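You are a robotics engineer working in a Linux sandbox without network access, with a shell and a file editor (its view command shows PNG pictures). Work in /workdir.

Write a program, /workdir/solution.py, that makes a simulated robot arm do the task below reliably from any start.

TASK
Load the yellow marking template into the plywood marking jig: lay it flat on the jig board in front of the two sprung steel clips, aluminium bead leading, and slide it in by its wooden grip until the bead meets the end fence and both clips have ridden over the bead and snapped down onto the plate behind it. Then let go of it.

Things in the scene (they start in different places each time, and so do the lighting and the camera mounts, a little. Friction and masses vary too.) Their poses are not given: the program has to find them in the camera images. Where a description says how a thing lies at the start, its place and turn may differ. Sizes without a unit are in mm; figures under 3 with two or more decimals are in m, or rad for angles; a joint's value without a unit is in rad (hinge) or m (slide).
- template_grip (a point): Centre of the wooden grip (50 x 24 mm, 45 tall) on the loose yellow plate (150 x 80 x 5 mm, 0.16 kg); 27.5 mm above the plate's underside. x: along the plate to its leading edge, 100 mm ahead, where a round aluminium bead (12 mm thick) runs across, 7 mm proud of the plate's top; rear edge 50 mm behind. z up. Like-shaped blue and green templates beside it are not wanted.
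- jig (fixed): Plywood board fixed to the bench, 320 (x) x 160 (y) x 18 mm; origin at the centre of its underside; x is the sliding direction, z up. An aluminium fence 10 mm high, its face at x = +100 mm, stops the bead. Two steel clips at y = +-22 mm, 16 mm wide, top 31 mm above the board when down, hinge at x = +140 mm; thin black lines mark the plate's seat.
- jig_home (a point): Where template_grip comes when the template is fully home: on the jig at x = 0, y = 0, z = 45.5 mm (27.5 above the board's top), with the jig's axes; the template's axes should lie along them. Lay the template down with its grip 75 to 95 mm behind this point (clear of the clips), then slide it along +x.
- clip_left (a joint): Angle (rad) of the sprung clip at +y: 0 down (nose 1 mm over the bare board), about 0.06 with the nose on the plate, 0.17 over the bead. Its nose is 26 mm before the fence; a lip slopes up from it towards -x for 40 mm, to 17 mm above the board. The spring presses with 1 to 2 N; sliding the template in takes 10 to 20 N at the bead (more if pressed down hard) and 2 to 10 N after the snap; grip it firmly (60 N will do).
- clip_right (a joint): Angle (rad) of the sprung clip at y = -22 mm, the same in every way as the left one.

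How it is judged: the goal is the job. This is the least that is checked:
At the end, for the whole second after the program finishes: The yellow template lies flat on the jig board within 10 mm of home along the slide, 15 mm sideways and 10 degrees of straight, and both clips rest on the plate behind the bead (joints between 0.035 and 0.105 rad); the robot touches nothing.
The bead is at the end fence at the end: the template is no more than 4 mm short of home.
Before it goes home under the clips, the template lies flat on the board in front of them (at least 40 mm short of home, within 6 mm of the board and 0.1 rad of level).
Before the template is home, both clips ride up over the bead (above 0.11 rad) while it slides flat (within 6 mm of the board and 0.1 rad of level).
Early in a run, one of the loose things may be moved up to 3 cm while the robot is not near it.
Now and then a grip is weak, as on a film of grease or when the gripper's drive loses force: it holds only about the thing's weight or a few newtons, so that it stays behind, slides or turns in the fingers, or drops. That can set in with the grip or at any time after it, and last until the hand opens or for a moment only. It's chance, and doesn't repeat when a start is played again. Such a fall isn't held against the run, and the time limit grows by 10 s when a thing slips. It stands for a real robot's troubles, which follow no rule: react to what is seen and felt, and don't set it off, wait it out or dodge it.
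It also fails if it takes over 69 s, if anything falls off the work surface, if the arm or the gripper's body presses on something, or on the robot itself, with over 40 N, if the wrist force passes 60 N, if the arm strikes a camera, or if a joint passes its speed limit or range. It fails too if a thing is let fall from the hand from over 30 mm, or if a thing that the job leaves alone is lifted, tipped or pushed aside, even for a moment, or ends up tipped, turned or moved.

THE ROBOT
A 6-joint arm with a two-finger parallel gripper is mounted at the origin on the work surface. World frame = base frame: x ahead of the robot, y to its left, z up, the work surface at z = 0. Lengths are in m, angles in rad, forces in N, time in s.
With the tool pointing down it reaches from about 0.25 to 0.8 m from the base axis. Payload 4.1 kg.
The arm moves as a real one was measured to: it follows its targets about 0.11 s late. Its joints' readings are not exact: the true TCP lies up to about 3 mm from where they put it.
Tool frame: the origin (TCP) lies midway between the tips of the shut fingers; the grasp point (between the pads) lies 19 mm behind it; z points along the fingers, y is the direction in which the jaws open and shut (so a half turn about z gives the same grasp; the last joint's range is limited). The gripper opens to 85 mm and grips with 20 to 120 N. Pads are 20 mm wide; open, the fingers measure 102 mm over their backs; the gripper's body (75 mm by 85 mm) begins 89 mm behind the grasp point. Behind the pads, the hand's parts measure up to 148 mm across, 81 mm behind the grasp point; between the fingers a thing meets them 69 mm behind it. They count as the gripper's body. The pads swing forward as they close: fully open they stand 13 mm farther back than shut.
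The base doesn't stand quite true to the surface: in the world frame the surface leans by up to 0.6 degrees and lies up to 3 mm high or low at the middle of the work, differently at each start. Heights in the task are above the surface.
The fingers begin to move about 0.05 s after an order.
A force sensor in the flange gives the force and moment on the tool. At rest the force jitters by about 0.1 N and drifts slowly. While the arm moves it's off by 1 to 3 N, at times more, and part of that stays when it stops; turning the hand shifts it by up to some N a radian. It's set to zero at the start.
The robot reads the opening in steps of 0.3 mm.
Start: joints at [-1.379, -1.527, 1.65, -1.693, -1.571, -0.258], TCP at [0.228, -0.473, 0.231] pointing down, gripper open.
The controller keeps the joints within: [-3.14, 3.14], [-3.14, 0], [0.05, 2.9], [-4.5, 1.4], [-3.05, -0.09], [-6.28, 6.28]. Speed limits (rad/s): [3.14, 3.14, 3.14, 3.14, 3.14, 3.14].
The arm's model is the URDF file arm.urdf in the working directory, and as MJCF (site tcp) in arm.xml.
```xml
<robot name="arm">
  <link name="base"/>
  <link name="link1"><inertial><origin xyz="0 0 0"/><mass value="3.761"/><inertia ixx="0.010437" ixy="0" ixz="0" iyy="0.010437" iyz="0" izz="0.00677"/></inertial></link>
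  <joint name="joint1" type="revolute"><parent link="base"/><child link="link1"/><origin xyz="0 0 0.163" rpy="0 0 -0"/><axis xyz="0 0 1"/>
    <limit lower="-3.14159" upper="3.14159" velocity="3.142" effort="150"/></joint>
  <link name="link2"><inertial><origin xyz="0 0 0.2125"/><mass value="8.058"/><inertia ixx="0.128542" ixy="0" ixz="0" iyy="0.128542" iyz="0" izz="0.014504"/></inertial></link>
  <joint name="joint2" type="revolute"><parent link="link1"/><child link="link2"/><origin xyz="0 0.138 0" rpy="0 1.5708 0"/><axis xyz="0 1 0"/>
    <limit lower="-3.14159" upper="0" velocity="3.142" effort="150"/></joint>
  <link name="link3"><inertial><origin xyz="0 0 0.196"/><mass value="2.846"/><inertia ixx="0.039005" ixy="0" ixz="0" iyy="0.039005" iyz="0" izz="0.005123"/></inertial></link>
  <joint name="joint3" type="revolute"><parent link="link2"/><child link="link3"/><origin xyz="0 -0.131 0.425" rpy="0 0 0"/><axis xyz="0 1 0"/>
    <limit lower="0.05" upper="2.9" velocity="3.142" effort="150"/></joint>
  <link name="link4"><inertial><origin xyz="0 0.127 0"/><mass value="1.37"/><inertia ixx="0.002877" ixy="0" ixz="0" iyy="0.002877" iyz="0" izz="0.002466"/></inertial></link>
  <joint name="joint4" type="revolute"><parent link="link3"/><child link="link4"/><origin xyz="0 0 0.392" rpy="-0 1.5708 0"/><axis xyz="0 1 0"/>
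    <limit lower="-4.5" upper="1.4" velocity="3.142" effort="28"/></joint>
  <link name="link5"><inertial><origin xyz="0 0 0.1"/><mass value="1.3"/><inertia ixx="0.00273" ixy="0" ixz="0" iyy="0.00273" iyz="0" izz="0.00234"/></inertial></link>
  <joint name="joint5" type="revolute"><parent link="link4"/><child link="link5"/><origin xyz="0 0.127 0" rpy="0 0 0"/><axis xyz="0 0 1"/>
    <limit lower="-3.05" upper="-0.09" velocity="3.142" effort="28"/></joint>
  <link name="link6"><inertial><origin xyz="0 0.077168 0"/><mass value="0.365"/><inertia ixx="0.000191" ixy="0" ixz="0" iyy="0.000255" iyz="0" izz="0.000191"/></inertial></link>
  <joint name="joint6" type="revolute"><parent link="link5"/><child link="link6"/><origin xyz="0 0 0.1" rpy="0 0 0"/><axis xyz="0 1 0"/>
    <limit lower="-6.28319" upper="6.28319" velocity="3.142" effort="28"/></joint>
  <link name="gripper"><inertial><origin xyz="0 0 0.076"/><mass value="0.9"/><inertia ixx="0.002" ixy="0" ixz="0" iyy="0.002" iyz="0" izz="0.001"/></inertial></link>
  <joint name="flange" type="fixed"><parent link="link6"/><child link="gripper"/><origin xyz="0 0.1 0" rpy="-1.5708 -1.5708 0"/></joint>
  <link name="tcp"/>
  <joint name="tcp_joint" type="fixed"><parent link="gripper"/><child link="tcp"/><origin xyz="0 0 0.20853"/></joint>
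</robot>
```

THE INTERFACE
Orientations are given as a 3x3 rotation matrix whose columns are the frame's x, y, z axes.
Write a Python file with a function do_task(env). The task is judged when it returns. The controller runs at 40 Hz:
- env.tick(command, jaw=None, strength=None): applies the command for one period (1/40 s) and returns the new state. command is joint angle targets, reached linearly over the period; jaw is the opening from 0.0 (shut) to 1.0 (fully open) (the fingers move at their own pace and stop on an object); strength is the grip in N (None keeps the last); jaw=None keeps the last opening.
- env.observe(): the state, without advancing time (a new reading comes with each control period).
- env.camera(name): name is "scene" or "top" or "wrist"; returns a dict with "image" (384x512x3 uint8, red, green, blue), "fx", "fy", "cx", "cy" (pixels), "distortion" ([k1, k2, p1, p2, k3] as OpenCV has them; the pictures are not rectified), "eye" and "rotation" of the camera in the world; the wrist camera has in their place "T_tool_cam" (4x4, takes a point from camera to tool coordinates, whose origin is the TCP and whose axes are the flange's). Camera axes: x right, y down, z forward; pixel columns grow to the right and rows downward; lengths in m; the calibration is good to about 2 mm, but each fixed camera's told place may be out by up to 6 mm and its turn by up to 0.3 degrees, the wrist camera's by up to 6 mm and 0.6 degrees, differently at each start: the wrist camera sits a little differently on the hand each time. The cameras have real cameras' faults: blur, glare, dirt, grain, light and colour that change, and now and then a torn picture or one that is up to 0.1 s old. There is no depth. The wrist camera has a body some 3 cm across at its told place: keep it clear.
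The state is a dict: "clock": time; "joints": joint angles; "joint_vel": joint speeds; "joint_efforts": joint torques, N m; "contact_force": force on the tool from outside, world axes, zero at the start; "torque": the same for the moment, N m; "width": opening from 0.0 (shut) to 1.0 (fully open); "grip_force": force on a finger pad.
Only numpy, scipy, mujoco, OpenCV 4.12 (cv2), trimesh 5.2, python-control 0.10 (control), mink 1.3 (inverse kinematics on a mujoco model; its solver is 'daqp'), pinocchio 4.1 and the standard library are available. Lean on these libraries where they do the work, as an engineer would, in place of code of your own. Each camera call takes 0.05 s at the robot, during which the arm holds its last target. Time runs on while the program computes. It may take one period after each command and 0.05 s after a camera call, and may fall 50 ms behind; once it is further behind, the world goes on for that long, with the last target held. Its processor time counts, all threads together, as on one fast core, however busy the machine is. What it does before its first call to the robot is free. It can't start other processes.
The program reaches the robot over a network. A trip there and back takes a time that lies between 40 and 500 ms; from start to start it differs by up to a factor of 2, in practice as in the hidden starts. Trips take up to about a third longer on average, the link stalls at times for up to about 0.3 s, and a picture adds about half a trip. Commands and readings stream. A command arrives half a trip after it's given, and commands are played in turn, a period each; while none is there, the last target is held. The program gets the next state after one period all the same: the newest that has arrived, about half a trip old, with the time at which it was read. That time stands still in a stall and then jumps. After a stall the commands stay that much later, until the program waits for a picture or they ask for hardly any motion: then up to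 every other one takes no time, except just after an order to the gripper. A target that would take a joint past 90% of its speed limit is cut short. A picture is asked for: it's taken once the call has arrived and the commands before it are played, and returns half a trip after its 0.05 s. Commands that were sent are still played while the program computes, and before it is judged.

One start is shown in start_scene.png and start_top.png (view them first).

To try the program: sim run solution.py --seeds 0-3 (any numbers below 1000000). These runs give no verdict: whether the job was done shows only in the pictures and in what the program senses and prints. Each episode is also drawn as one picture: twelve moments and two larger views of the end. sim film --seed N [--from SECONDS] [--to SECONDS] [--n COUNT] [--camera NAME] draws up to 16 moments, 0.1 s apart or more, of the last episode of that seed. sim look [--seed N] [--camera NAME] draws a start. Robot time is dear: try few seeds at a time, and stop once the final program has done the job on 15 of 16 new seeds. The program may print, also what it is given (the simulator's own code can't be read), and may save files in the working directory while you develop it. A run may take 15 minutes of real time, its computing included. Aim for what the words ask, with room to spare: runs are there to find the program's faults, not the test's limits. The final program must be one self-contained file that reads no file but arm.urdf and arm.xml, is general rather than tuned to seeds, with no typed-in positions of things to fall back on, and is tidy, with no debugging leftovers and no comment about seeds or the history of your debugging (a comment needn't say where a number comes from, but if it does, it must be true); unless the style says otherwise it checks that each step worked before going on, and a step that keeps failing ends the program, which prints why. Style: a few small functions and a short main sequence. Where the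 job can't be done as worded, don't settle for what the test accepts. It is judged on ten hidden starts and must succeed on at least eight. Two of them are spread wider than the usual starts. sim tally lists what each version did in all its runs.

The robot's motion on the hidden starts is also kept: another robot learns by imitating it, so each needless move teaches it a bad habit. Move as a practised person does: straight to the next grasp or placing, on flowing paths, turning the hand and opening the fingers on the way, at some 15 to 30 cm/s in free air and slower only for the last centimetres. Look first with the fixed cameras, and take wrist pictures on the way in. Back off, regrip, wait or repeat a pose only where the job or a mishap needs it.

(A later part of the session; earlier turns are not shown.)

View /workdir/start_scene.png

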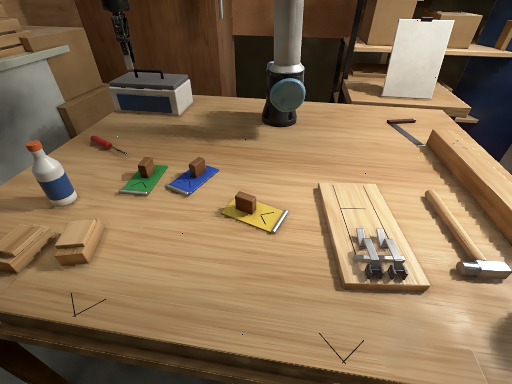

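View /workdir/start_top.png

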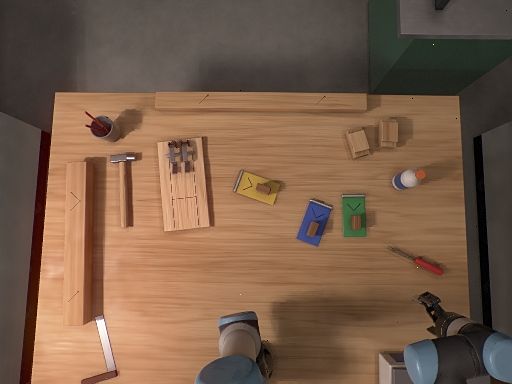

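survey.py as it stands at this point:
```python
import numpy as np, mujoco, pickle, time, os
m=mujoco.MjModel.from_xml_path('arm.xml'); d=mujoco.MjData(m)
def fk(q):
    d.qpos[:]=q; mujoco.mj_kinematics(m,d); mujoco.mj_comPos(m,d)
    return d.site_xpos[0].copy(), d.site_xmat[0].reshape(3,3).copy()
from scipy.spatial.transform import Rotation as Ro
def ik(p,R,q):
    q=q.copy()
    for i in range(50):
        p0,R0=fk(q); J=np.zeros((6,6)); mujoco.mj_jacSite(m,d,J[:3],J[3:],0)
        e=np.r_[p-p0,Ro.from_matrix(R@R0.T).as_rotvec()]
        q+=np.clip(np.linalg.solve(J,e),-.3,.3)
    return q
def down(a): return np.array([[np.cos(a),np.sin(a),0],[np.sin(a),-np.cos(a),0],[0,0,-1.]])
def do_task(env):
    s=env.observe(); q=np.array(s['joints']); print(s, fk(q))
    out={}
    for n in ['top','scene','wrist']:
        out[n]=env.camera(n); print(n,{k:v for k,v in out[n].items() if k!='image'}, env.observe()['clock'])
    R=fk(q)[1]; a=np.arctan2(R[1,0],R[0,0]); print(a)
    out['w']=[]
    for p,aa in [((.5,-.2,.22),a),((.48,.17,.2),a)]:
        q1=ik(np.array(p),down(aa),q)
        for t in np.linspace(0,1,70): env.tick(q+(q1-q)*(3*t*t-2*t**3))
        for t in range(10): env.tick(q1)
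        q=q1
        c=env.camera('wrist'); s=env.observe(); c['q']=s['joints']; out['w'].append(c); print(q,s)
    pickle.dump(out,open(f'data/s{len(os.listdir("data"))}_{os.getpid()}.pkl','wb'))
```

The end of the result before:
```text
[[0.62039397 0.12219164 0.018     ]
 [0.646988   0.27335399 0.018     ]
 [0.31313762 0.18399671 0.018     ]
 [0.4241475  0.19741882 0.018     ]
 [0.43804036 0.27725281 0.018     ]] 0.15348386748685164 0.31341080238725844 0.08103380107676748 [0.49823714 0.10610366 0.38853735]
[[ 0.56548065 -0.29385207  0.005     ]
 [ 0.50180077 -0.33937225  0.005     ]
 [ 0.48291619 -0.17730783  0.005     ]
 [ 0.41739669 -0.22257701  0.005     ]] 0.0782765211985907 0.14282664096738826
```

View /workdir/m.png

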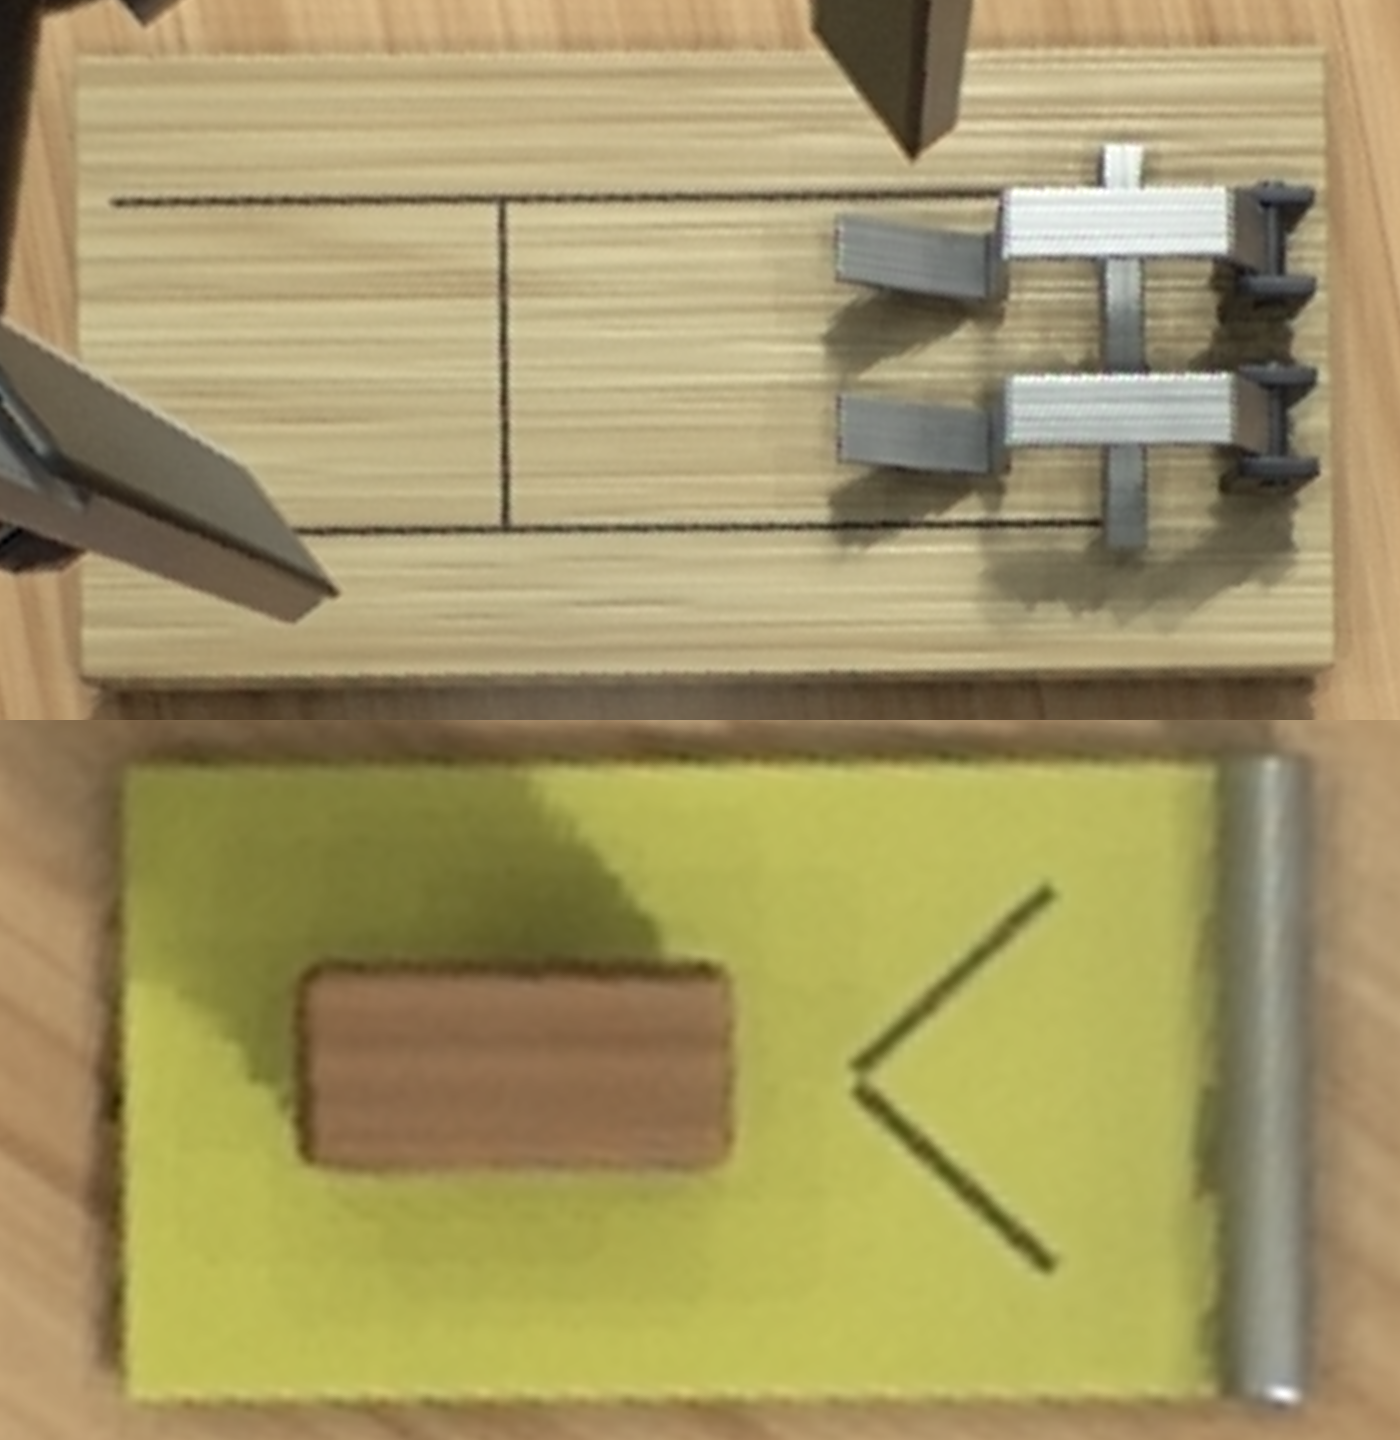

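```bash
cd /workdir; cat > vis.py <<'E'
import itertools

import cv2
import mink
import mujoco
import numpy as np
from scipy import fft
from scipy.ndimage import map_coordinates
from scipy.optimize import least_squares
from scipy.spatial.transform import Rotation

cv2.setNumThreads(1)


# ---------------------------------------------------------------- geometry

def frame(x=0.0, y=0.0, z=0.0, yaw=0.0, pitch=0.0, roll=0.0):
    T = np.eye(4)
    T[:3, :3] = Rotation.from_euler("ZYX", [yaw, pitch, roll]).as_matrix()
    T[:3, 3] = x, y, z
    return T


def coords(T):
    """The inverse of frame()."""
    return np.r_[T[:3, 3], Rotation.from_matrix(T[:3, :3]).as_euler("ZYX")]


def carry_points(T, points):
    return points @ T[:3, :3].T + T[:3, 3]


def tilt(T):
    return np.arccos(min(T[2, 2], 1.0))


def box(xs, ys, zs):
    return np.array(list(itertools.product(xs, ys, zs))) / 1000


# The template's frame lies under the grip's centre, on the plate's underside.
PLATE = box((-50, 94), (-40, 40), (0, 5))
GRIP = box((-25, 25), (-12, 12), (5, 50))
BEAD = np.vstack([box([94 + 6 * np.cos(a)], (-40, 40), [6 + 6 * np.sin(a)])
                  for a in np.arange(8) * np.pi / 4])
# The jig's frame is the template's frame when it is home, on the board's top.
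BOARD_TOP = 0.018
SEAT_LINES = np.array([[(-150, 42), (100, 42)], [(-150, -42), (100, -42)],
                       [(-52, -42), (-52, 42)]]) / 1000
BOARD_EDGES = np.array([[(-160, 80), (160, 80)], [(-160, -80), (160, -80)],
                        [(-160, -80), (-160, 80)], [(160, -80), (160, 80)]]) / 1000
STEEL_BARS = np.array([[(42, 22), (148, 22)], [(42, -22), (148, -22)],
                       [(105, -42), (105, 42)]]) / 1000


# -------------------------------------------------------------- perception

class View:
    """An undistorted picture, balanced on the bench's wood, and where it was taken from."""

    def __init__(self, shot, pose):
        self.pose = pose
        self.K = np.array([[shot["fx"], 0, shot["cx"]], [0, shot["fy"], shot["cy"]], [0, 0, 1]])
        self.rgb = cv2.undistort(shot["image"], self.K, np.asarray(shot["distortion"])).astype("f4")
        r, g, b = self.rgb[::4, ::4].reshape(-1, 3).T
        wood = (r >= g) & (g > b) & (r > 1.2 * b) & (r > 50)
        if wood.any():
            self.rgb *= np.float32((200, 160, 115) / np.median([r[wood], g[wood], b[wood]], axis=1))

    def project(self, points):
        rays = (points - self.pose[:3, 3]) @ self.pose[:3, :3] @ self.K.T
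        return rays[..., :2] / np.maximum(rays[..., 2:], 1e-3)

    def on_plane(self, pixels, z):
        rays = np.c_[pixels, np.ones(len(pixels))] @ np.linalg.inv(self.K).T @ self.pose[:3, :3].T
        return self.pose[:3, 3] + rays * (z - self.pose[2, 3]) / rays[:, 2:]


def sample(image, pixels):
    return map_coordinates(image, [pixels[..., 1], pixels[..., 0]], order=1)


def yellowness(view):
    r, g, b = cv2.split(cv2.GaussianBlur(view.rgb, (0, 0), 0.7))
    return (np.minimum(r, g) - b - np.maximum(r - g, 0) - np.maximum(g - 1.2 * r, 0)) / (r + g + b + 30)
E
cat > t1.py <<'E'
from vis import *
import pickle,glob
from survey import fk
o=pickle.load(open(glob.glob('data/s0*')[0],'rb'))
def fixed(c):
    T=np.eye(4);T[:3,:3]=c['rotation'];T[:3,3]=c['eye'];return T
def cam(c):
    p,R=fk(c['q']); T=np.eye(4);T[:3,:3]=R;T[:3,3]=p; return T@c['T_tool_cam']
vs=[View(o['top'],fixed(o['top'])),View(o['scene'],fixed(o['scene']))]+[View(c,cam(c)) for c in o['w']]
tops=[View(dict(o['top'],image=cv2.imread(f'data/top/look_{i}.png')[...,::-1].copy()),fixed(o['top'])) for i in range(1,41)]
if __name__=='__main__':
    ims=[cv2.applyColorMap(np.clip((yellowness(v)+.1)*600,0,255).astype('u1'),cv2.COLORMAP_TURBO) for v in vs+[tops[i] for i in (0,1,5,7,8,9,11,12)]]
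    cv2.imwrite('m.png',np.vstack([np.hstack(ims[i*4:i*4+4]) for i in range(3)]))
    ims=[cv2.imread(f'data/top/look_{i}.png')[90:290,120:470] for i in range(13,41)]
    cv2.imwrite('m2.png',np.vstack([np.hstack(ims[i*4:i*4+4]) for i in range(7)]))
E
python3 t1.py
```

View /workdir/m.png

View /workdir/m2.png

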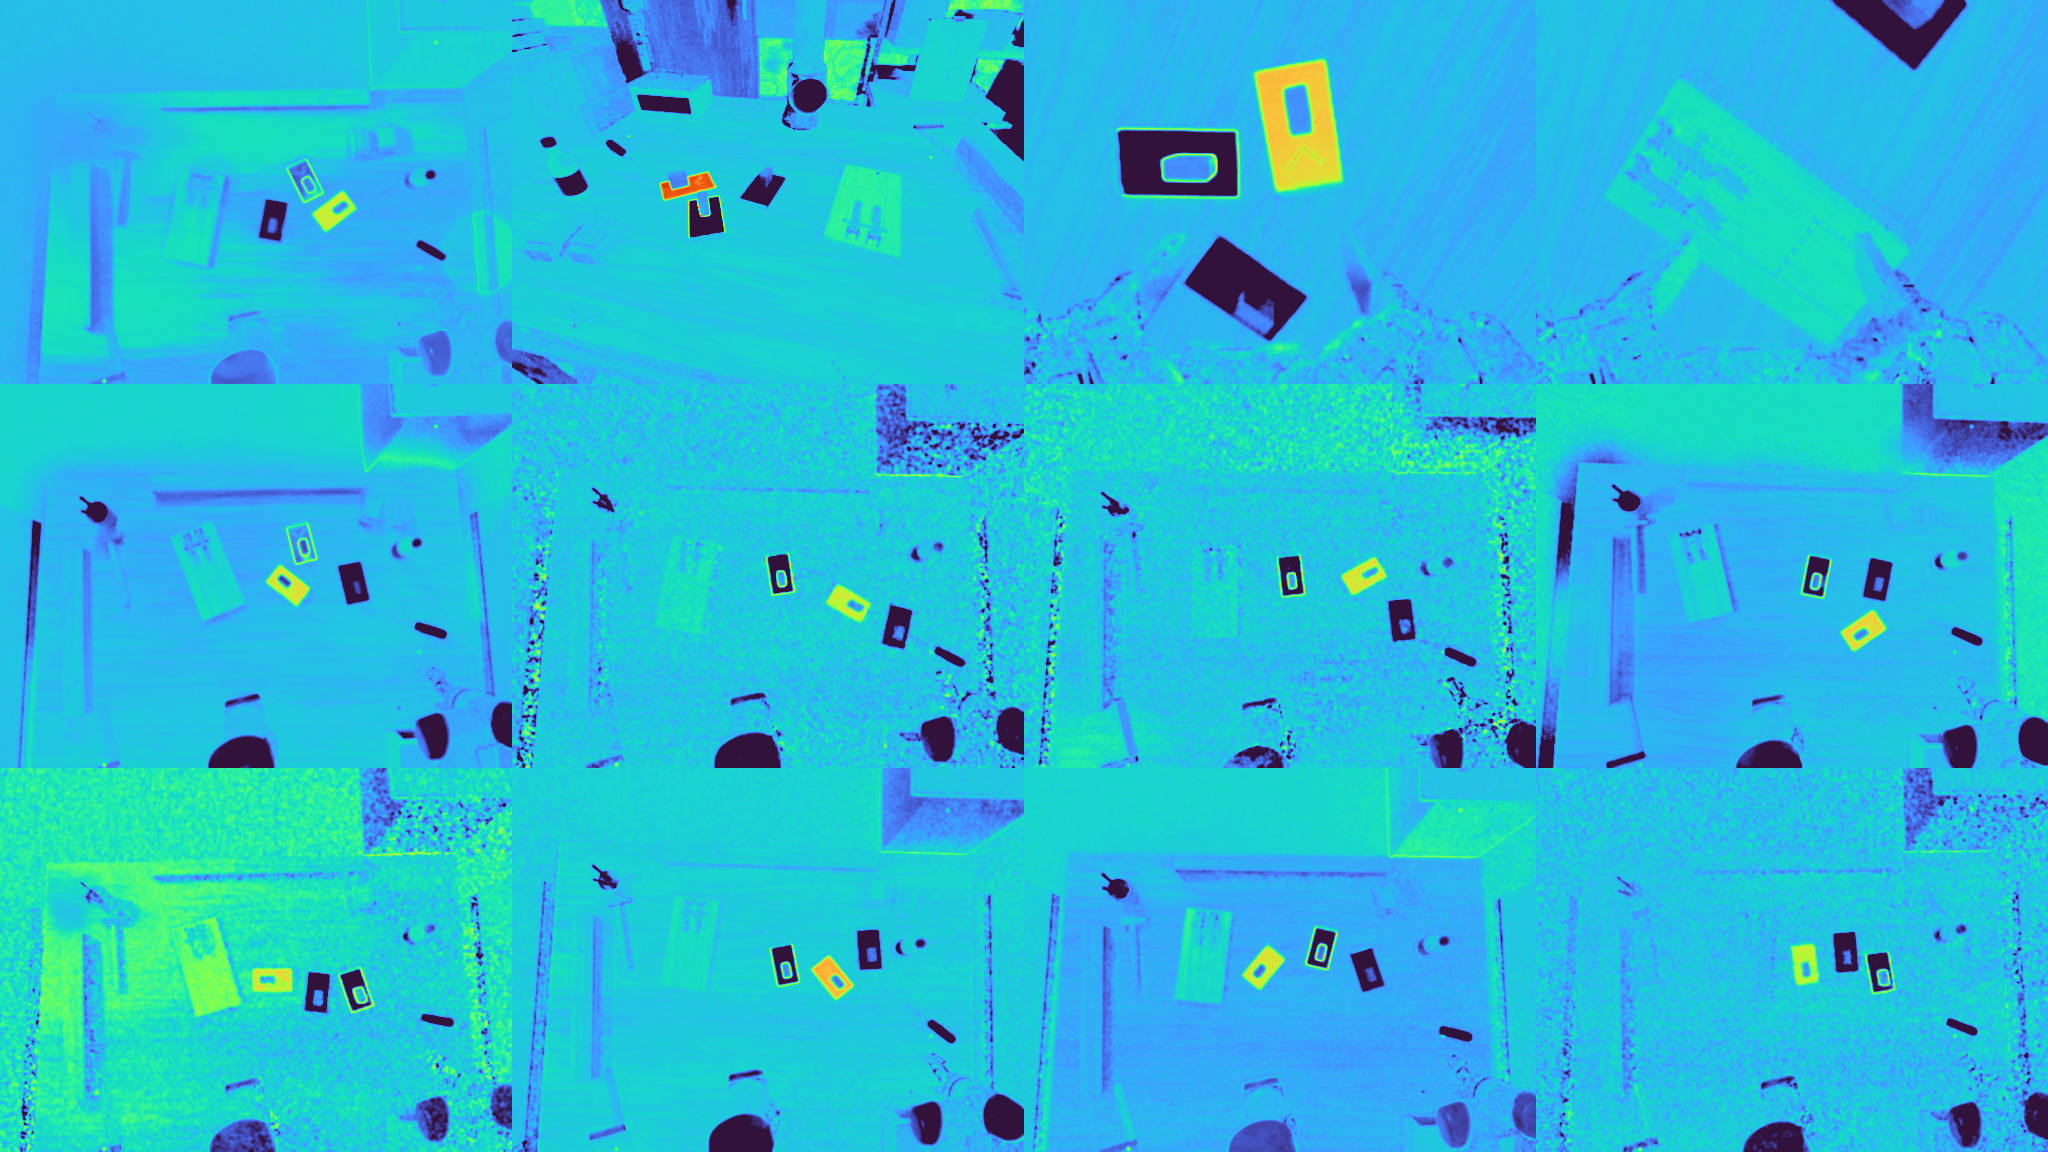

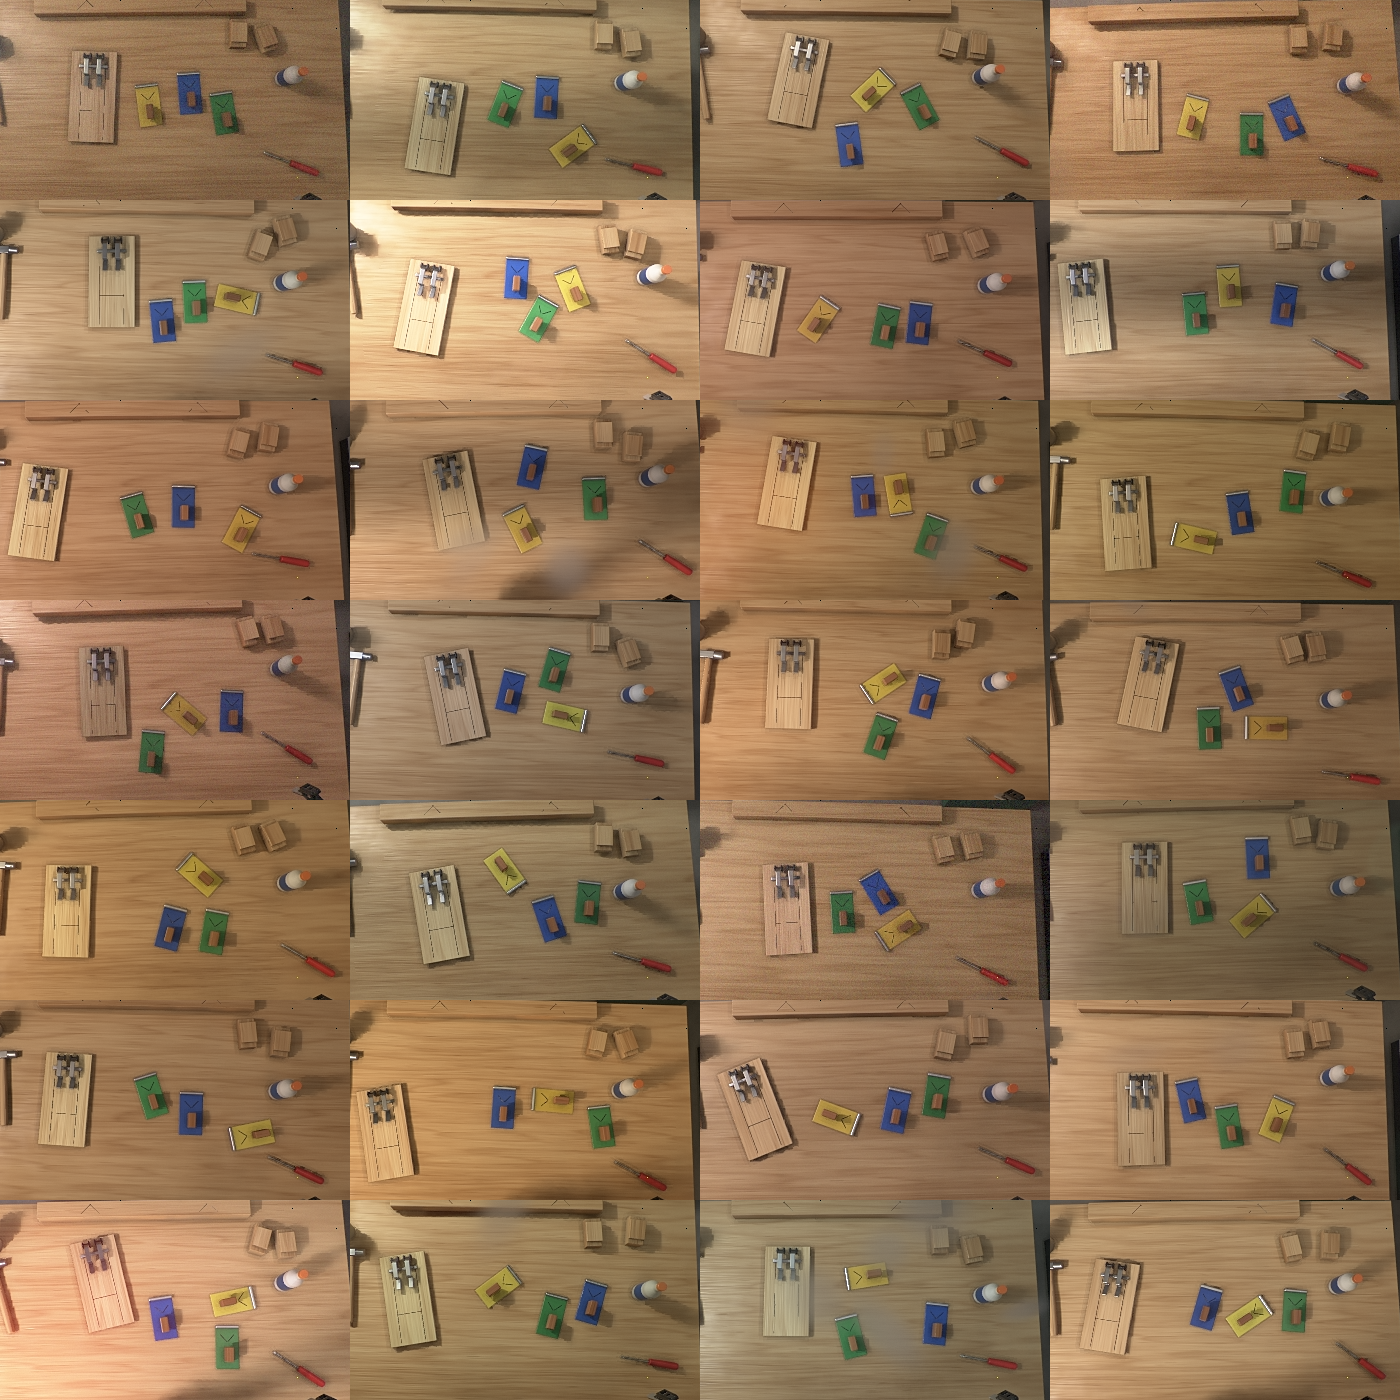

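```bash
cd /workdir; cat >> vis.py <<'E'


def plate_outline(view):
    """Sub-pixel points on the border of the yellowest patch within reach, and its pixels."""
    yellow = yellowness(view)
    solid = cv2.morphologyEx(yellow, cv2.MORPH_OPEN, np.ones((4, 4)), anchor=(2, 2))
    smooth = cv2.blur(solid, (9, 9))[::4, ::4]
    grid = np.stack(np.mgrid[:yellow.shape[0]:4, :yellow.shape[1]:4][::-1], -1).reshape(-1, 2)
    ground = view.on_plane(grid, 0.0)
    reachable = (ground[:, 0] > 0.1) & (np.hypot(*ground[:, :2].T) < 0.9)
    seed = grid[np.argmax(np.where(reachable, smooth.ravel(), -1))]
    return seed
E
python3 - <<'E'
s=open('/workdir/vis.py').read()
s=s[:s.index('def plate_outline')]+'''def plate_patch(view):
    """The yellowest patch within reach: its mask and sub-pixel points on its border."""
    yellow = yellowness(view)
    grid = np.stack(np.mgrid[:yellow.shape[0]:2, :yellow.shape[1]:2][::-1], -1).reshape(-1, 2)
    ground = view.on_plane(grid, 0.0)
    grid = grid[(ground[:, 0] > 0.1) & (np.hypot(*ground[:, :2].T) < 0.9)]
    core = cv2.blur(cv2.medianBlur(yellow, 5), (9, 9))[grid[:, 1], grid[:, 0]]
    u, v = grid[core.argmax()]
    bench = np.median(core)
    for _ in range(2):
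        level = (core.max() + bench) / 2
        solid = cv2.morphologyEx(np.uint8(yellow > level), cv2.MORPH_OPEN, np.ones((3, 3)))
        labels = cv2.connectedComponents(solid)[1]
        mask = np.uint8(solid & (labels == labels[v, u]))
    contours = cv2.findContours(mask, cv2.RETR_LIST, cv2.CHAIN_APPROX_NONE)[0]
    return mask, contours
'''
s=s[:s.index('def plate_patch')]+'''def plate_patch(view):
    """Mask of the yellowest patch within reach, and sub-pixel points on its border."""
    yellow = yellowness(view)
    grid = np.stack(np.mgrid[:yellow.shape[0]:2, :yellow.shape[1]:2][::-1], -1).reshape(-1, 2)
    ground = view.on_plane(grid, 0.0)
    grid = grid[(ground[:, 0] > 0.1) & (np.hypot(*ground[:, :2].T) < 0.9)]
    core = cv2.blur(cv2.medianBlur(yellow, 5), (9, 9))[grid[:, 1], grid[:, 0]]
    u, v = grid[core.argmax()]
    level = 0.55 * core.max() + 0.45 * np.median(core)
    solid = cv2.morphologyEx(np.uint8(yellow > level), cv2.MORPH_OPEN, np.ones((3, 3)))
    labels = cv2.connectedComponents(solid)[1]
    mask = solid & (labels == labels[v, u])
    mask[:3] = mask[-3:] = mask[:, :3] = mask[:, -3:] = 0
    rim = (mask > cv2.erode(mask, np.ones((3, 3))))[4:-4, 4:-4]
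    rows, cols = np.argwhere(rim).T + 4
    slope = np.stack([g[rows, cols] for g in np.gradient(yellow)[::-1]], 1)
    shift = slope * ((level - yellow[rows, cols]) / (np.sum(slope ** 2, 1) + 1e-6))[:, None]
    border = (np.c_[cols, rows] + shift)[np.hypot(*shift.T) < 2]
    return mask, border[::len(border) // 250 + 1]


def outside_by(corners, pixels):
    """Signed distance from each pixel to the convex hull of the corners, negative inside."""
    hull = corners[cv2.convexHull(np.float32(corners), returnPoints=False)[:, 0]]
    side = np.roll(hull, -1, 0) - hull
    normal = side[:, ::-1] * (1, -1) / (np.hypot(*side.T)[:, None] + 1e-9)
    return (pixels @ normal.T - np.sum(hull * normal, 1)).max(1)


def outside_yellow_by(view, template, pixels):
    """Signed distance to what shows yellow at this pose: the plate, less the grip and the bead."""
    plate, grip, bead = (outside_by(view.project(carry_points(template, part)), pixels)
                         for part in (PLATE, GRIP, BEAD))
    return np.maximum(plate, -np.minimum(grip, bead))


def fit_pose(residual, guess, spread):
    """Robust fit of a pose that stays near the guess, within about the spread of each coordinate."""
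    def posed(p):
        return guess @ frame(*p * spread)

    def cost(p):
        r = residual(posed(p))
        return np.r_[np.sign(r) * np.sqrt(np.log1p(r ** 2)), 2 * p]
    return posed(least_squares(cost, np.zeros(6), max_nfev=15, ftol=1e-3).x)


ON_BENCH = np.array([0.03, 0.03, 0.004, 0.3, 0.01, 0.01])
ANYHOW = np.array([0.03, 0.03, 0.02, 0.3, 0.2, 0.2])


def see_template(view, spread, guesses=()):
    """The template's pose from its yellow outline, or None if it doesn't match the model."""
    mask, border = plate_patch(view)
    if len(border) < 40:
        return None
    inside = np.argwhere(mask)[::int(mask.sum()) // 300 + 1, ::-1]
    (x, y), (length, width), angle = cv2.minAreaRect(np.float32(view.on_plane(inside, 0.005)[:, :2]))
    yaw = np.radians(angle if length > width else angle + 90)
    guesses = [*guesses, *(frame(x, y, 0, a) @ frame(-0.019) for a in (yaw, yaw + np.pi))]
    best, best_match = None, 0.0
    for guess in guesses:
        pose = fit_pose(lambda T: outside_yellow_by(view, T, border), guess, spread)
        match = (np.mean(abs(outside_yellow_by(view, pose, border)) < 1.2)
                 * np.mean(outside_yellow_by(view, pose, inside) < 1))
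        if match > best_match:
            best, best_match = pose, match
        print('   m',round(match,2),end='')
    return best


CELL = 0.004
MAP_SHAPE = (256, 360)
MAP_CORNER = np.array([0.0, -0.72])
JIG_YAWS = np.radians(np.arange(-180, 180, 3))


def jig_filters():
    """For each yaw, the spectra of the jig's steel and of its oriented lines, seen from above."""
    def strokes(segments, yaw, width):
        canvas = np.zeros(MAP_SHAPE, "u1")
        cells = segments @ frame(yaw=yaw)[:2, :2].T / CELL + np.divide(MAP_SHAPE, 2)
        cv2.polylines(canvas, np.int32(cells[..., ::-1] * 16), False, 255, width, cv2.LINE_AA, 4)
        return fft.ifftshift(canvas / canvas.sum())

    lines = np.vstack([SEAT_LINES, BOARD_EDGES])
    lengthwise = lines[:, 0, 1] == lines[:, 1, 1]
    filters = []
    for yaw in JIG_YAWS:
        steel = strokes(STEEL_BARS, yaw, 3) - strokes(STEEL_BARS, yaw, 19)
        edges = 0.7 * strokes(lines[lengthwise], yaw, 1) - 0.3 * strokes(lines[~lengthwise], yaw, 1)
        layers = [steel, -np.cos(2 * yaw) * edges, -np.sin(2 * yaw) * edges]
        filters.append(fft.rfft2(np.float32(layers)).conj())
    return filters


def find_jig(view, filters):
    """The jig's rough pose in a fixed camera's view, and how well it matches there."""
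    xy = np.stack(np.mgrid[:MAP_SHAPE[0], :MAP_SHAPE[1]], -1) * CELL + MAP_CORNER

    def from_above(z):
        pixels = view.project(np.dstack([xy, np.full(MAP_SHAPE, z)]))
        return cv2.remap(view.rgb, np.float32(pixels), None, cv2.INTER_LINEAR) + 10

    r, g, b = cv2.split(from_above(BOARD_TOP + 0.02))
    steel = np.clip(3 * (b / r - 0.65), 0, 1) * (g / r < 1.6) * (b / r < 2.2)
    gx, gy = np.gradient(cv2.GaussianBlur(np.log(from_above(BOARD_TOP).sum(2)), (0, 0), 0.6))
    strength = gx ** 2 + gy ** 2 + 0.03 ** 2
    layers = fft.rfft2(np.float32([steel, (gx ** 2 - gy ** 2) / strength, 2 * gx * gy / strength]))
    reachable = abs(np.linalg.norm(xy, axis=2) - 0.55) < 0.3
    best = (0.0, None)
    for yaw, spectra in zip(JIG_YAWS, filters):
        score = fft.irfft2((layers * spectra).sum(0)) * reachable
        if score.max() > best[0]:
            best = (score.max(), frame(*xy.reshape(-1, 2)[score.argmax()], BOARD_TOP, yaw))
    return best


def see_jig(view, guess):
    """The jig's pose from its black seat lines in a wrist view, or None if they aren't there."""
    grey = cv2.GaussianBlur(np.log(view.rgb.sum(2) + 30), (0, 0), 0.8)
    dark = cv2.morphologyEx(grey, cv2.MORPH_BLACKHAT, np.ones((7, 7)))
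    points = np.vstack([np.linspace(*line, 40)[2:-2] for line in SEAT_LINES])
    points = np.c_[points, np.zeros(len(points))]
    line = np.arange(len(points)) * 3 // len(points)
    across = np.array([(0, 1, 0), (0, 1, 0), (1, 0, 0)])[line]

    broad = cv2.GaussianBlur(np.minimum(dark, 0.3), (0, 0), 1.5)
    steps = np.arange(-0.026, 0.027, 0.002)
    shifts = np.array(list(itertools.product(steps, steps, [0])))
    best = -1
    for turn in np.radians(np.arange(-6, 7)):
        turned = guess @ frame(yaw=turn)
        score = sample(broad, view.project(carry_points(turned, points + shifts[:, None]))).sum(1)
        if score.max() > best:
            best, jig = score.max(), turned @ frame(*shifts[score.argmax()])

    for reach in (0.005, 0.003):
        offsets = np.linspace(-reach, reach, 41)
        probes = view.project(carry_points(jig, points + offsets[:, None, None] * across))
        profile = sample(dark, probes)
        weight = np.maximum(profile - 0.5 * profile.max(0), 0) + 1e-9
        found = (weight[..., None] * probes).sum(0) / weight.sum(0)[:, None]
        clear = (profile.max(0) > 0.12) & (np.maximum(profile[0], profile[-1]) < 0.4 * profile.max(0))
        normal = probes[-1] - probes[0]
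        normal /= np.hypot(*normal.T)[:, None]

        def misses(T):
            return np.sum((view.project(carry_points(T, points)) - found) * normal, 1)[clear]
        jig = fit_pose(lambda T: 3 * misses(T), jig, ON_BENCH * (1, 1, 1, 1, 0.3, 0.3))
    hits = np.bincount(line[clear][abs(misses(jig)) < 0.7], minlength=3)
    print('   hits',hits,np.std(misses(jig)))
    return jig if hits.min() >= 6 else None
'''
open('/workdir/vis.py','w').write(s)
E
cat > t2.py <<'E'
from t1 import *
import time
np.set_printoptions(precision=4,suppress=True,linewidth=160)
F=jig_filters()
def draw(v,T=None,J=None):
    im=np.clip(v.rgb[...,::-1],0,255).astype('u1').copy()
    if T is not None:
        for part in (PLATE,GRIP,BEAD):
            h=cv2.convexHull(np.float32(v.project(carry_points(T,part))))
            cv2.polylines(im,[np.int32(h*16)],True,(255,0,255),1,cv2.LINE_AA,4)
    if J is not None:
        for l in np.vstack([SEAT_LINES,BOARD_EDGES,STEEL_BARS]):
            cv2.polylines(im,[np.int32(v.project(carry_points(J,np.c_[l,[0,0]]))*16)],False,(0,0,255),1,cv2.LINE_AA,4)
    return im
if __name__=='__main__':
  ims=[]
  for i,v in enumerate(vs[:2]+tops):
    t=time.process_time();T=see_template(v,ON_BENCH);t1=time.process_time();s,J=find_jig(v,F);t2=time.process_time()
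    print(i-1,coords(T)[:4],round(s,2),coords(J)[[0,1,3]],round(t1-t,2),round(t2-t1,2)); ims.append(draw(v,T,J)[100:280,130:430])
    if i==0: J0=J
  print(coords(see_template(vs[2],ANYHOW)),coords(see_jig(vs[3],J0)))
  cv2.imwrite('m.png',np.vstack([np.hstack(ims[i*6:i*6+6]) for i in range(7)]))
E
python3 t2.py
```

View /workdir/m.png

```text
   m 1.0   m 0.73-1 [ 0.5078 -0.2819 -0.0001  2.2018] 0.69 [ 0.488   0.228  -0.2094] 0.02 0.05
   m 0.98   m 0.580 [ 0.5159 -0.2821  0.0014  2.1955] 0.88 [ 0.496   0.224  -0.2094] 0.02 0.05
   m 0.72   m 1.01 [ 0.5455 -0.09    0.0001 -2.2438] 0.9 [0.588  0.18   0.3665] 0.02 0.04
   m 1.0   m 0.712 [ 0.4587 -0.2905 -0.0003  1.0317] 0.81 [ 0.54    0.292  -0.1571] 0.02 0.04
   m 0.69   m 0.993 [ 0.5647 -0.2692  0.0007 -3.0486] 0.64 [ 0.516  -0.116   0.3142] 0.01 0.04
   m 0.73   m 1.04 [ 0.5199 -0.0675 -0.0004 -0.1698] 0.58 [ 0.604   0.188  -0.1571] 0.02 0.04
   m 0.72   m 1.05 [ 0.5484 -0.0574  0.0002 -1.7248] 0.82 [0.616 0.208 0.   ] 0.02 0.04
   m 1.0   m 0.766 [ 0.5736 -0.3044  0.0016  2.07  ] 0.79 [0.512 0.236 0.   ] 0.02 0.04
   m 1.0   m 0.727 [ 0.4882 -0.2588  0.0023  1.0631] 0.73 [ 0.548   0.236  -0.1047] 0.02 0.05
   m 0.73   m 0.998 [ 0.3632 -0.2235  0.0009 -0.9855] 0.8 [0.58   0.328  0.2618] 0.02 0.04
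   m 0.67   m 0.839 [ 0.4953 -0.0296 -0.0007 -1.5641] 0.79 [0.544  0.184  0.3142] 0.02 0.04
   m 1.0   m 0.6910 [ 0.4884 -0.2298  0.0006  0.6592] 0.89 [ 0.628   0.284  -0.1571] 0.02 0.05
   m 1.0   m 0.7311 [ 0.508  -0.2819 -0.0002  2.2029] 0.69 [ 0.488   0.228  -0.2094] 0.01 0.05
   m 0.73   m 1.012 [ 0.5261  0.0794  0.0025 -0.6933] 0.87 [ 0.588   0.28   -0.1047] 0.02 0.05
   m 0.98   m 0.7313 [ 0.5322 -0.0398  0.0009  0.1196] 0.92 [ 0.588   0.164  -0.0524] 0.02 0.05
   m 0.72   m 1.014 [ 0.3955 -0.2752  0.0006 -0.9498] 0.88 [ 0.484   0.188  -0.1571] 0.02 0.05
   m 0.77   m 1.015 [ 0.5933 -0.1067  0.0017 -0.8188] 0.8 [ 0.648   0.144  -0.2094] 0.02 0.05
   m 0.75   m 0.9716 [ 0.4914 -0.0097  0.0011 -0.2614] 0.82 [0.556  0.184  0.0524] 0.02 0.05
   m 0.71   m 0.9917 [ 0.579  -0.3266  0.0011 -1.8152] 0.88 [0.64  0.096 0.   ] 0.02 0.04
   m 1.0   m 0.6818 [ 0.5903 -0.3067  0.0003  0.3503] 0.8 [ 0.552   0.224  -0.1571] 0.02 0.05
   m 0.72   m 0.9419 [ 0.4861  0.0848  0.0006 -0.603 ] 0.8 [ 0.544   0.296  -0.1571] 0.02 0.05
   m 1.0   m 0.720 [ 0.6005 -0.1483  0.0002  0.0733] 0.9 [0.552  0.368  0.1047] 0.02 0.05
   m 0.68   m 1.021 [ 0.4487 -0.3516  0.0007 -0.5089] 0.75 [ 0.532   0.356  -0.1571] 0.02 0.05
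   m 0.99   m 0.7322 [ 0.4501 -0.1292  0.0024  0.4427] 0.75 [0.572  0.124  0.2094] 0.02 0.05
   m 0.69   m 0.9923 [ 0.6158 -0.2096 -0.0002 -3.0004] 0.63 [ 0.632   0.18   -0.1571] 0.02 0.05
   m 1.0   m 0.7424 [ 0.4324 -0.0424  0.0019  1.3345] 0.88 [0.492  0.22   0.1047] 0.02 0.05
   m 1.0   m 0.7125 [ 0.5084 -0.1784 -0.0006  0.8505] 0.8 [0.608  0.124  0.0524] 0.02 0.05
   m 0.73   m 0.9726 [ 0.5187 -0.2466 -0.0012 -1.803 ] 0.94 [0.588  0.116  0.2094] 0.02 0.05
   m 1.0   m 0.7527 [ 0.6451 -0.1805  0.0011  2.1473] 0.78 [ 0.632   0.172  -0.0524] 0.02 0.05
   m 1.0   m 0.7428 [ 0.4726 -0.2982 -0.0003  1.542 ] 0.81 [ 0.632   0.144  -0.2094] 0.02 0.05
   m 1.0   m 0.6929 [ 0.646  -0.2362  0.0027  0.8292] 0.83 [0.532 0.252 0.   ] 0.02 0.05
   m 0.72   m 0.9930 [ 0.6981 -0.045   0.0019 -2.5353] 0.94 [0.528  0.172  0.2094] 0.02 0.05
   m 0.99   m 0.7331 [ 0.4781 -0.2299 -0.0007  2.1393] 0.85 [0.544  0.184  0.0524] 0.02 0.05
   m 0.74   m 1.032 [ 0.5008 -0.2083  0.0019 -0.8706] 0.76 [0.62  0.156 0.   ] 0.02 0.05
   m 1.0   m 0.7533 [ 0.4517 -0.4219  0.0024  1.7588] 0.83 [ 0.576   0.256  -0.0524] 0.02 0.05
   m 1.0   m 0.6934 [ 0.5676 -0.2521 -0.0001  1.4716] 0.79 [0.456  0.364  0.1571] 0.02 0.05
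   m 0.76   m 1.035 [ 0.5203  0.0307  0.0021 -1.9295] 0.97 [0.544  0.296  0.3665] 0.02 0.05
   m 0.7   m 0.9936 [ 0.483  -0.3026  0.0005 -0.3993] 0.9 [0.508 0.168 0.   ] 0.02 0.05
   m 0.74   m 0.9937 [ 0.5614 -0.3109  0.0009 -1.3747] 0.63 [ 0.42   -0.104   0.2094] 0.02 0.05
   m 0.72   m 1.038 [ 0.6068 -0.0169  0.0017 -0.9322] 0.87 [0.58   0.284  0.1571] 0.01 0.05
   m 0.96   m 0.7139 [ 0.6635 -0.1251 -0.0003  1.713 ] 0.8 [0.608 0.184 0.   ] 0.02 0.05
   m 0.77   m 1.040 [ 0.5018 -0.194   0.0008 -0.9859] 0.8 [ 0.552   0.276  -0.1571] 0.02 0.05
   m 0.96   m 0.68   hits [33 30 36] 0.08954917526042193
[ 0.505  -0.2769 -0.0021  2.1977  0.0046  0.0126] [ 0.4817  0.2299  0.0119 -0.1886 -0.     -0.0003]
```

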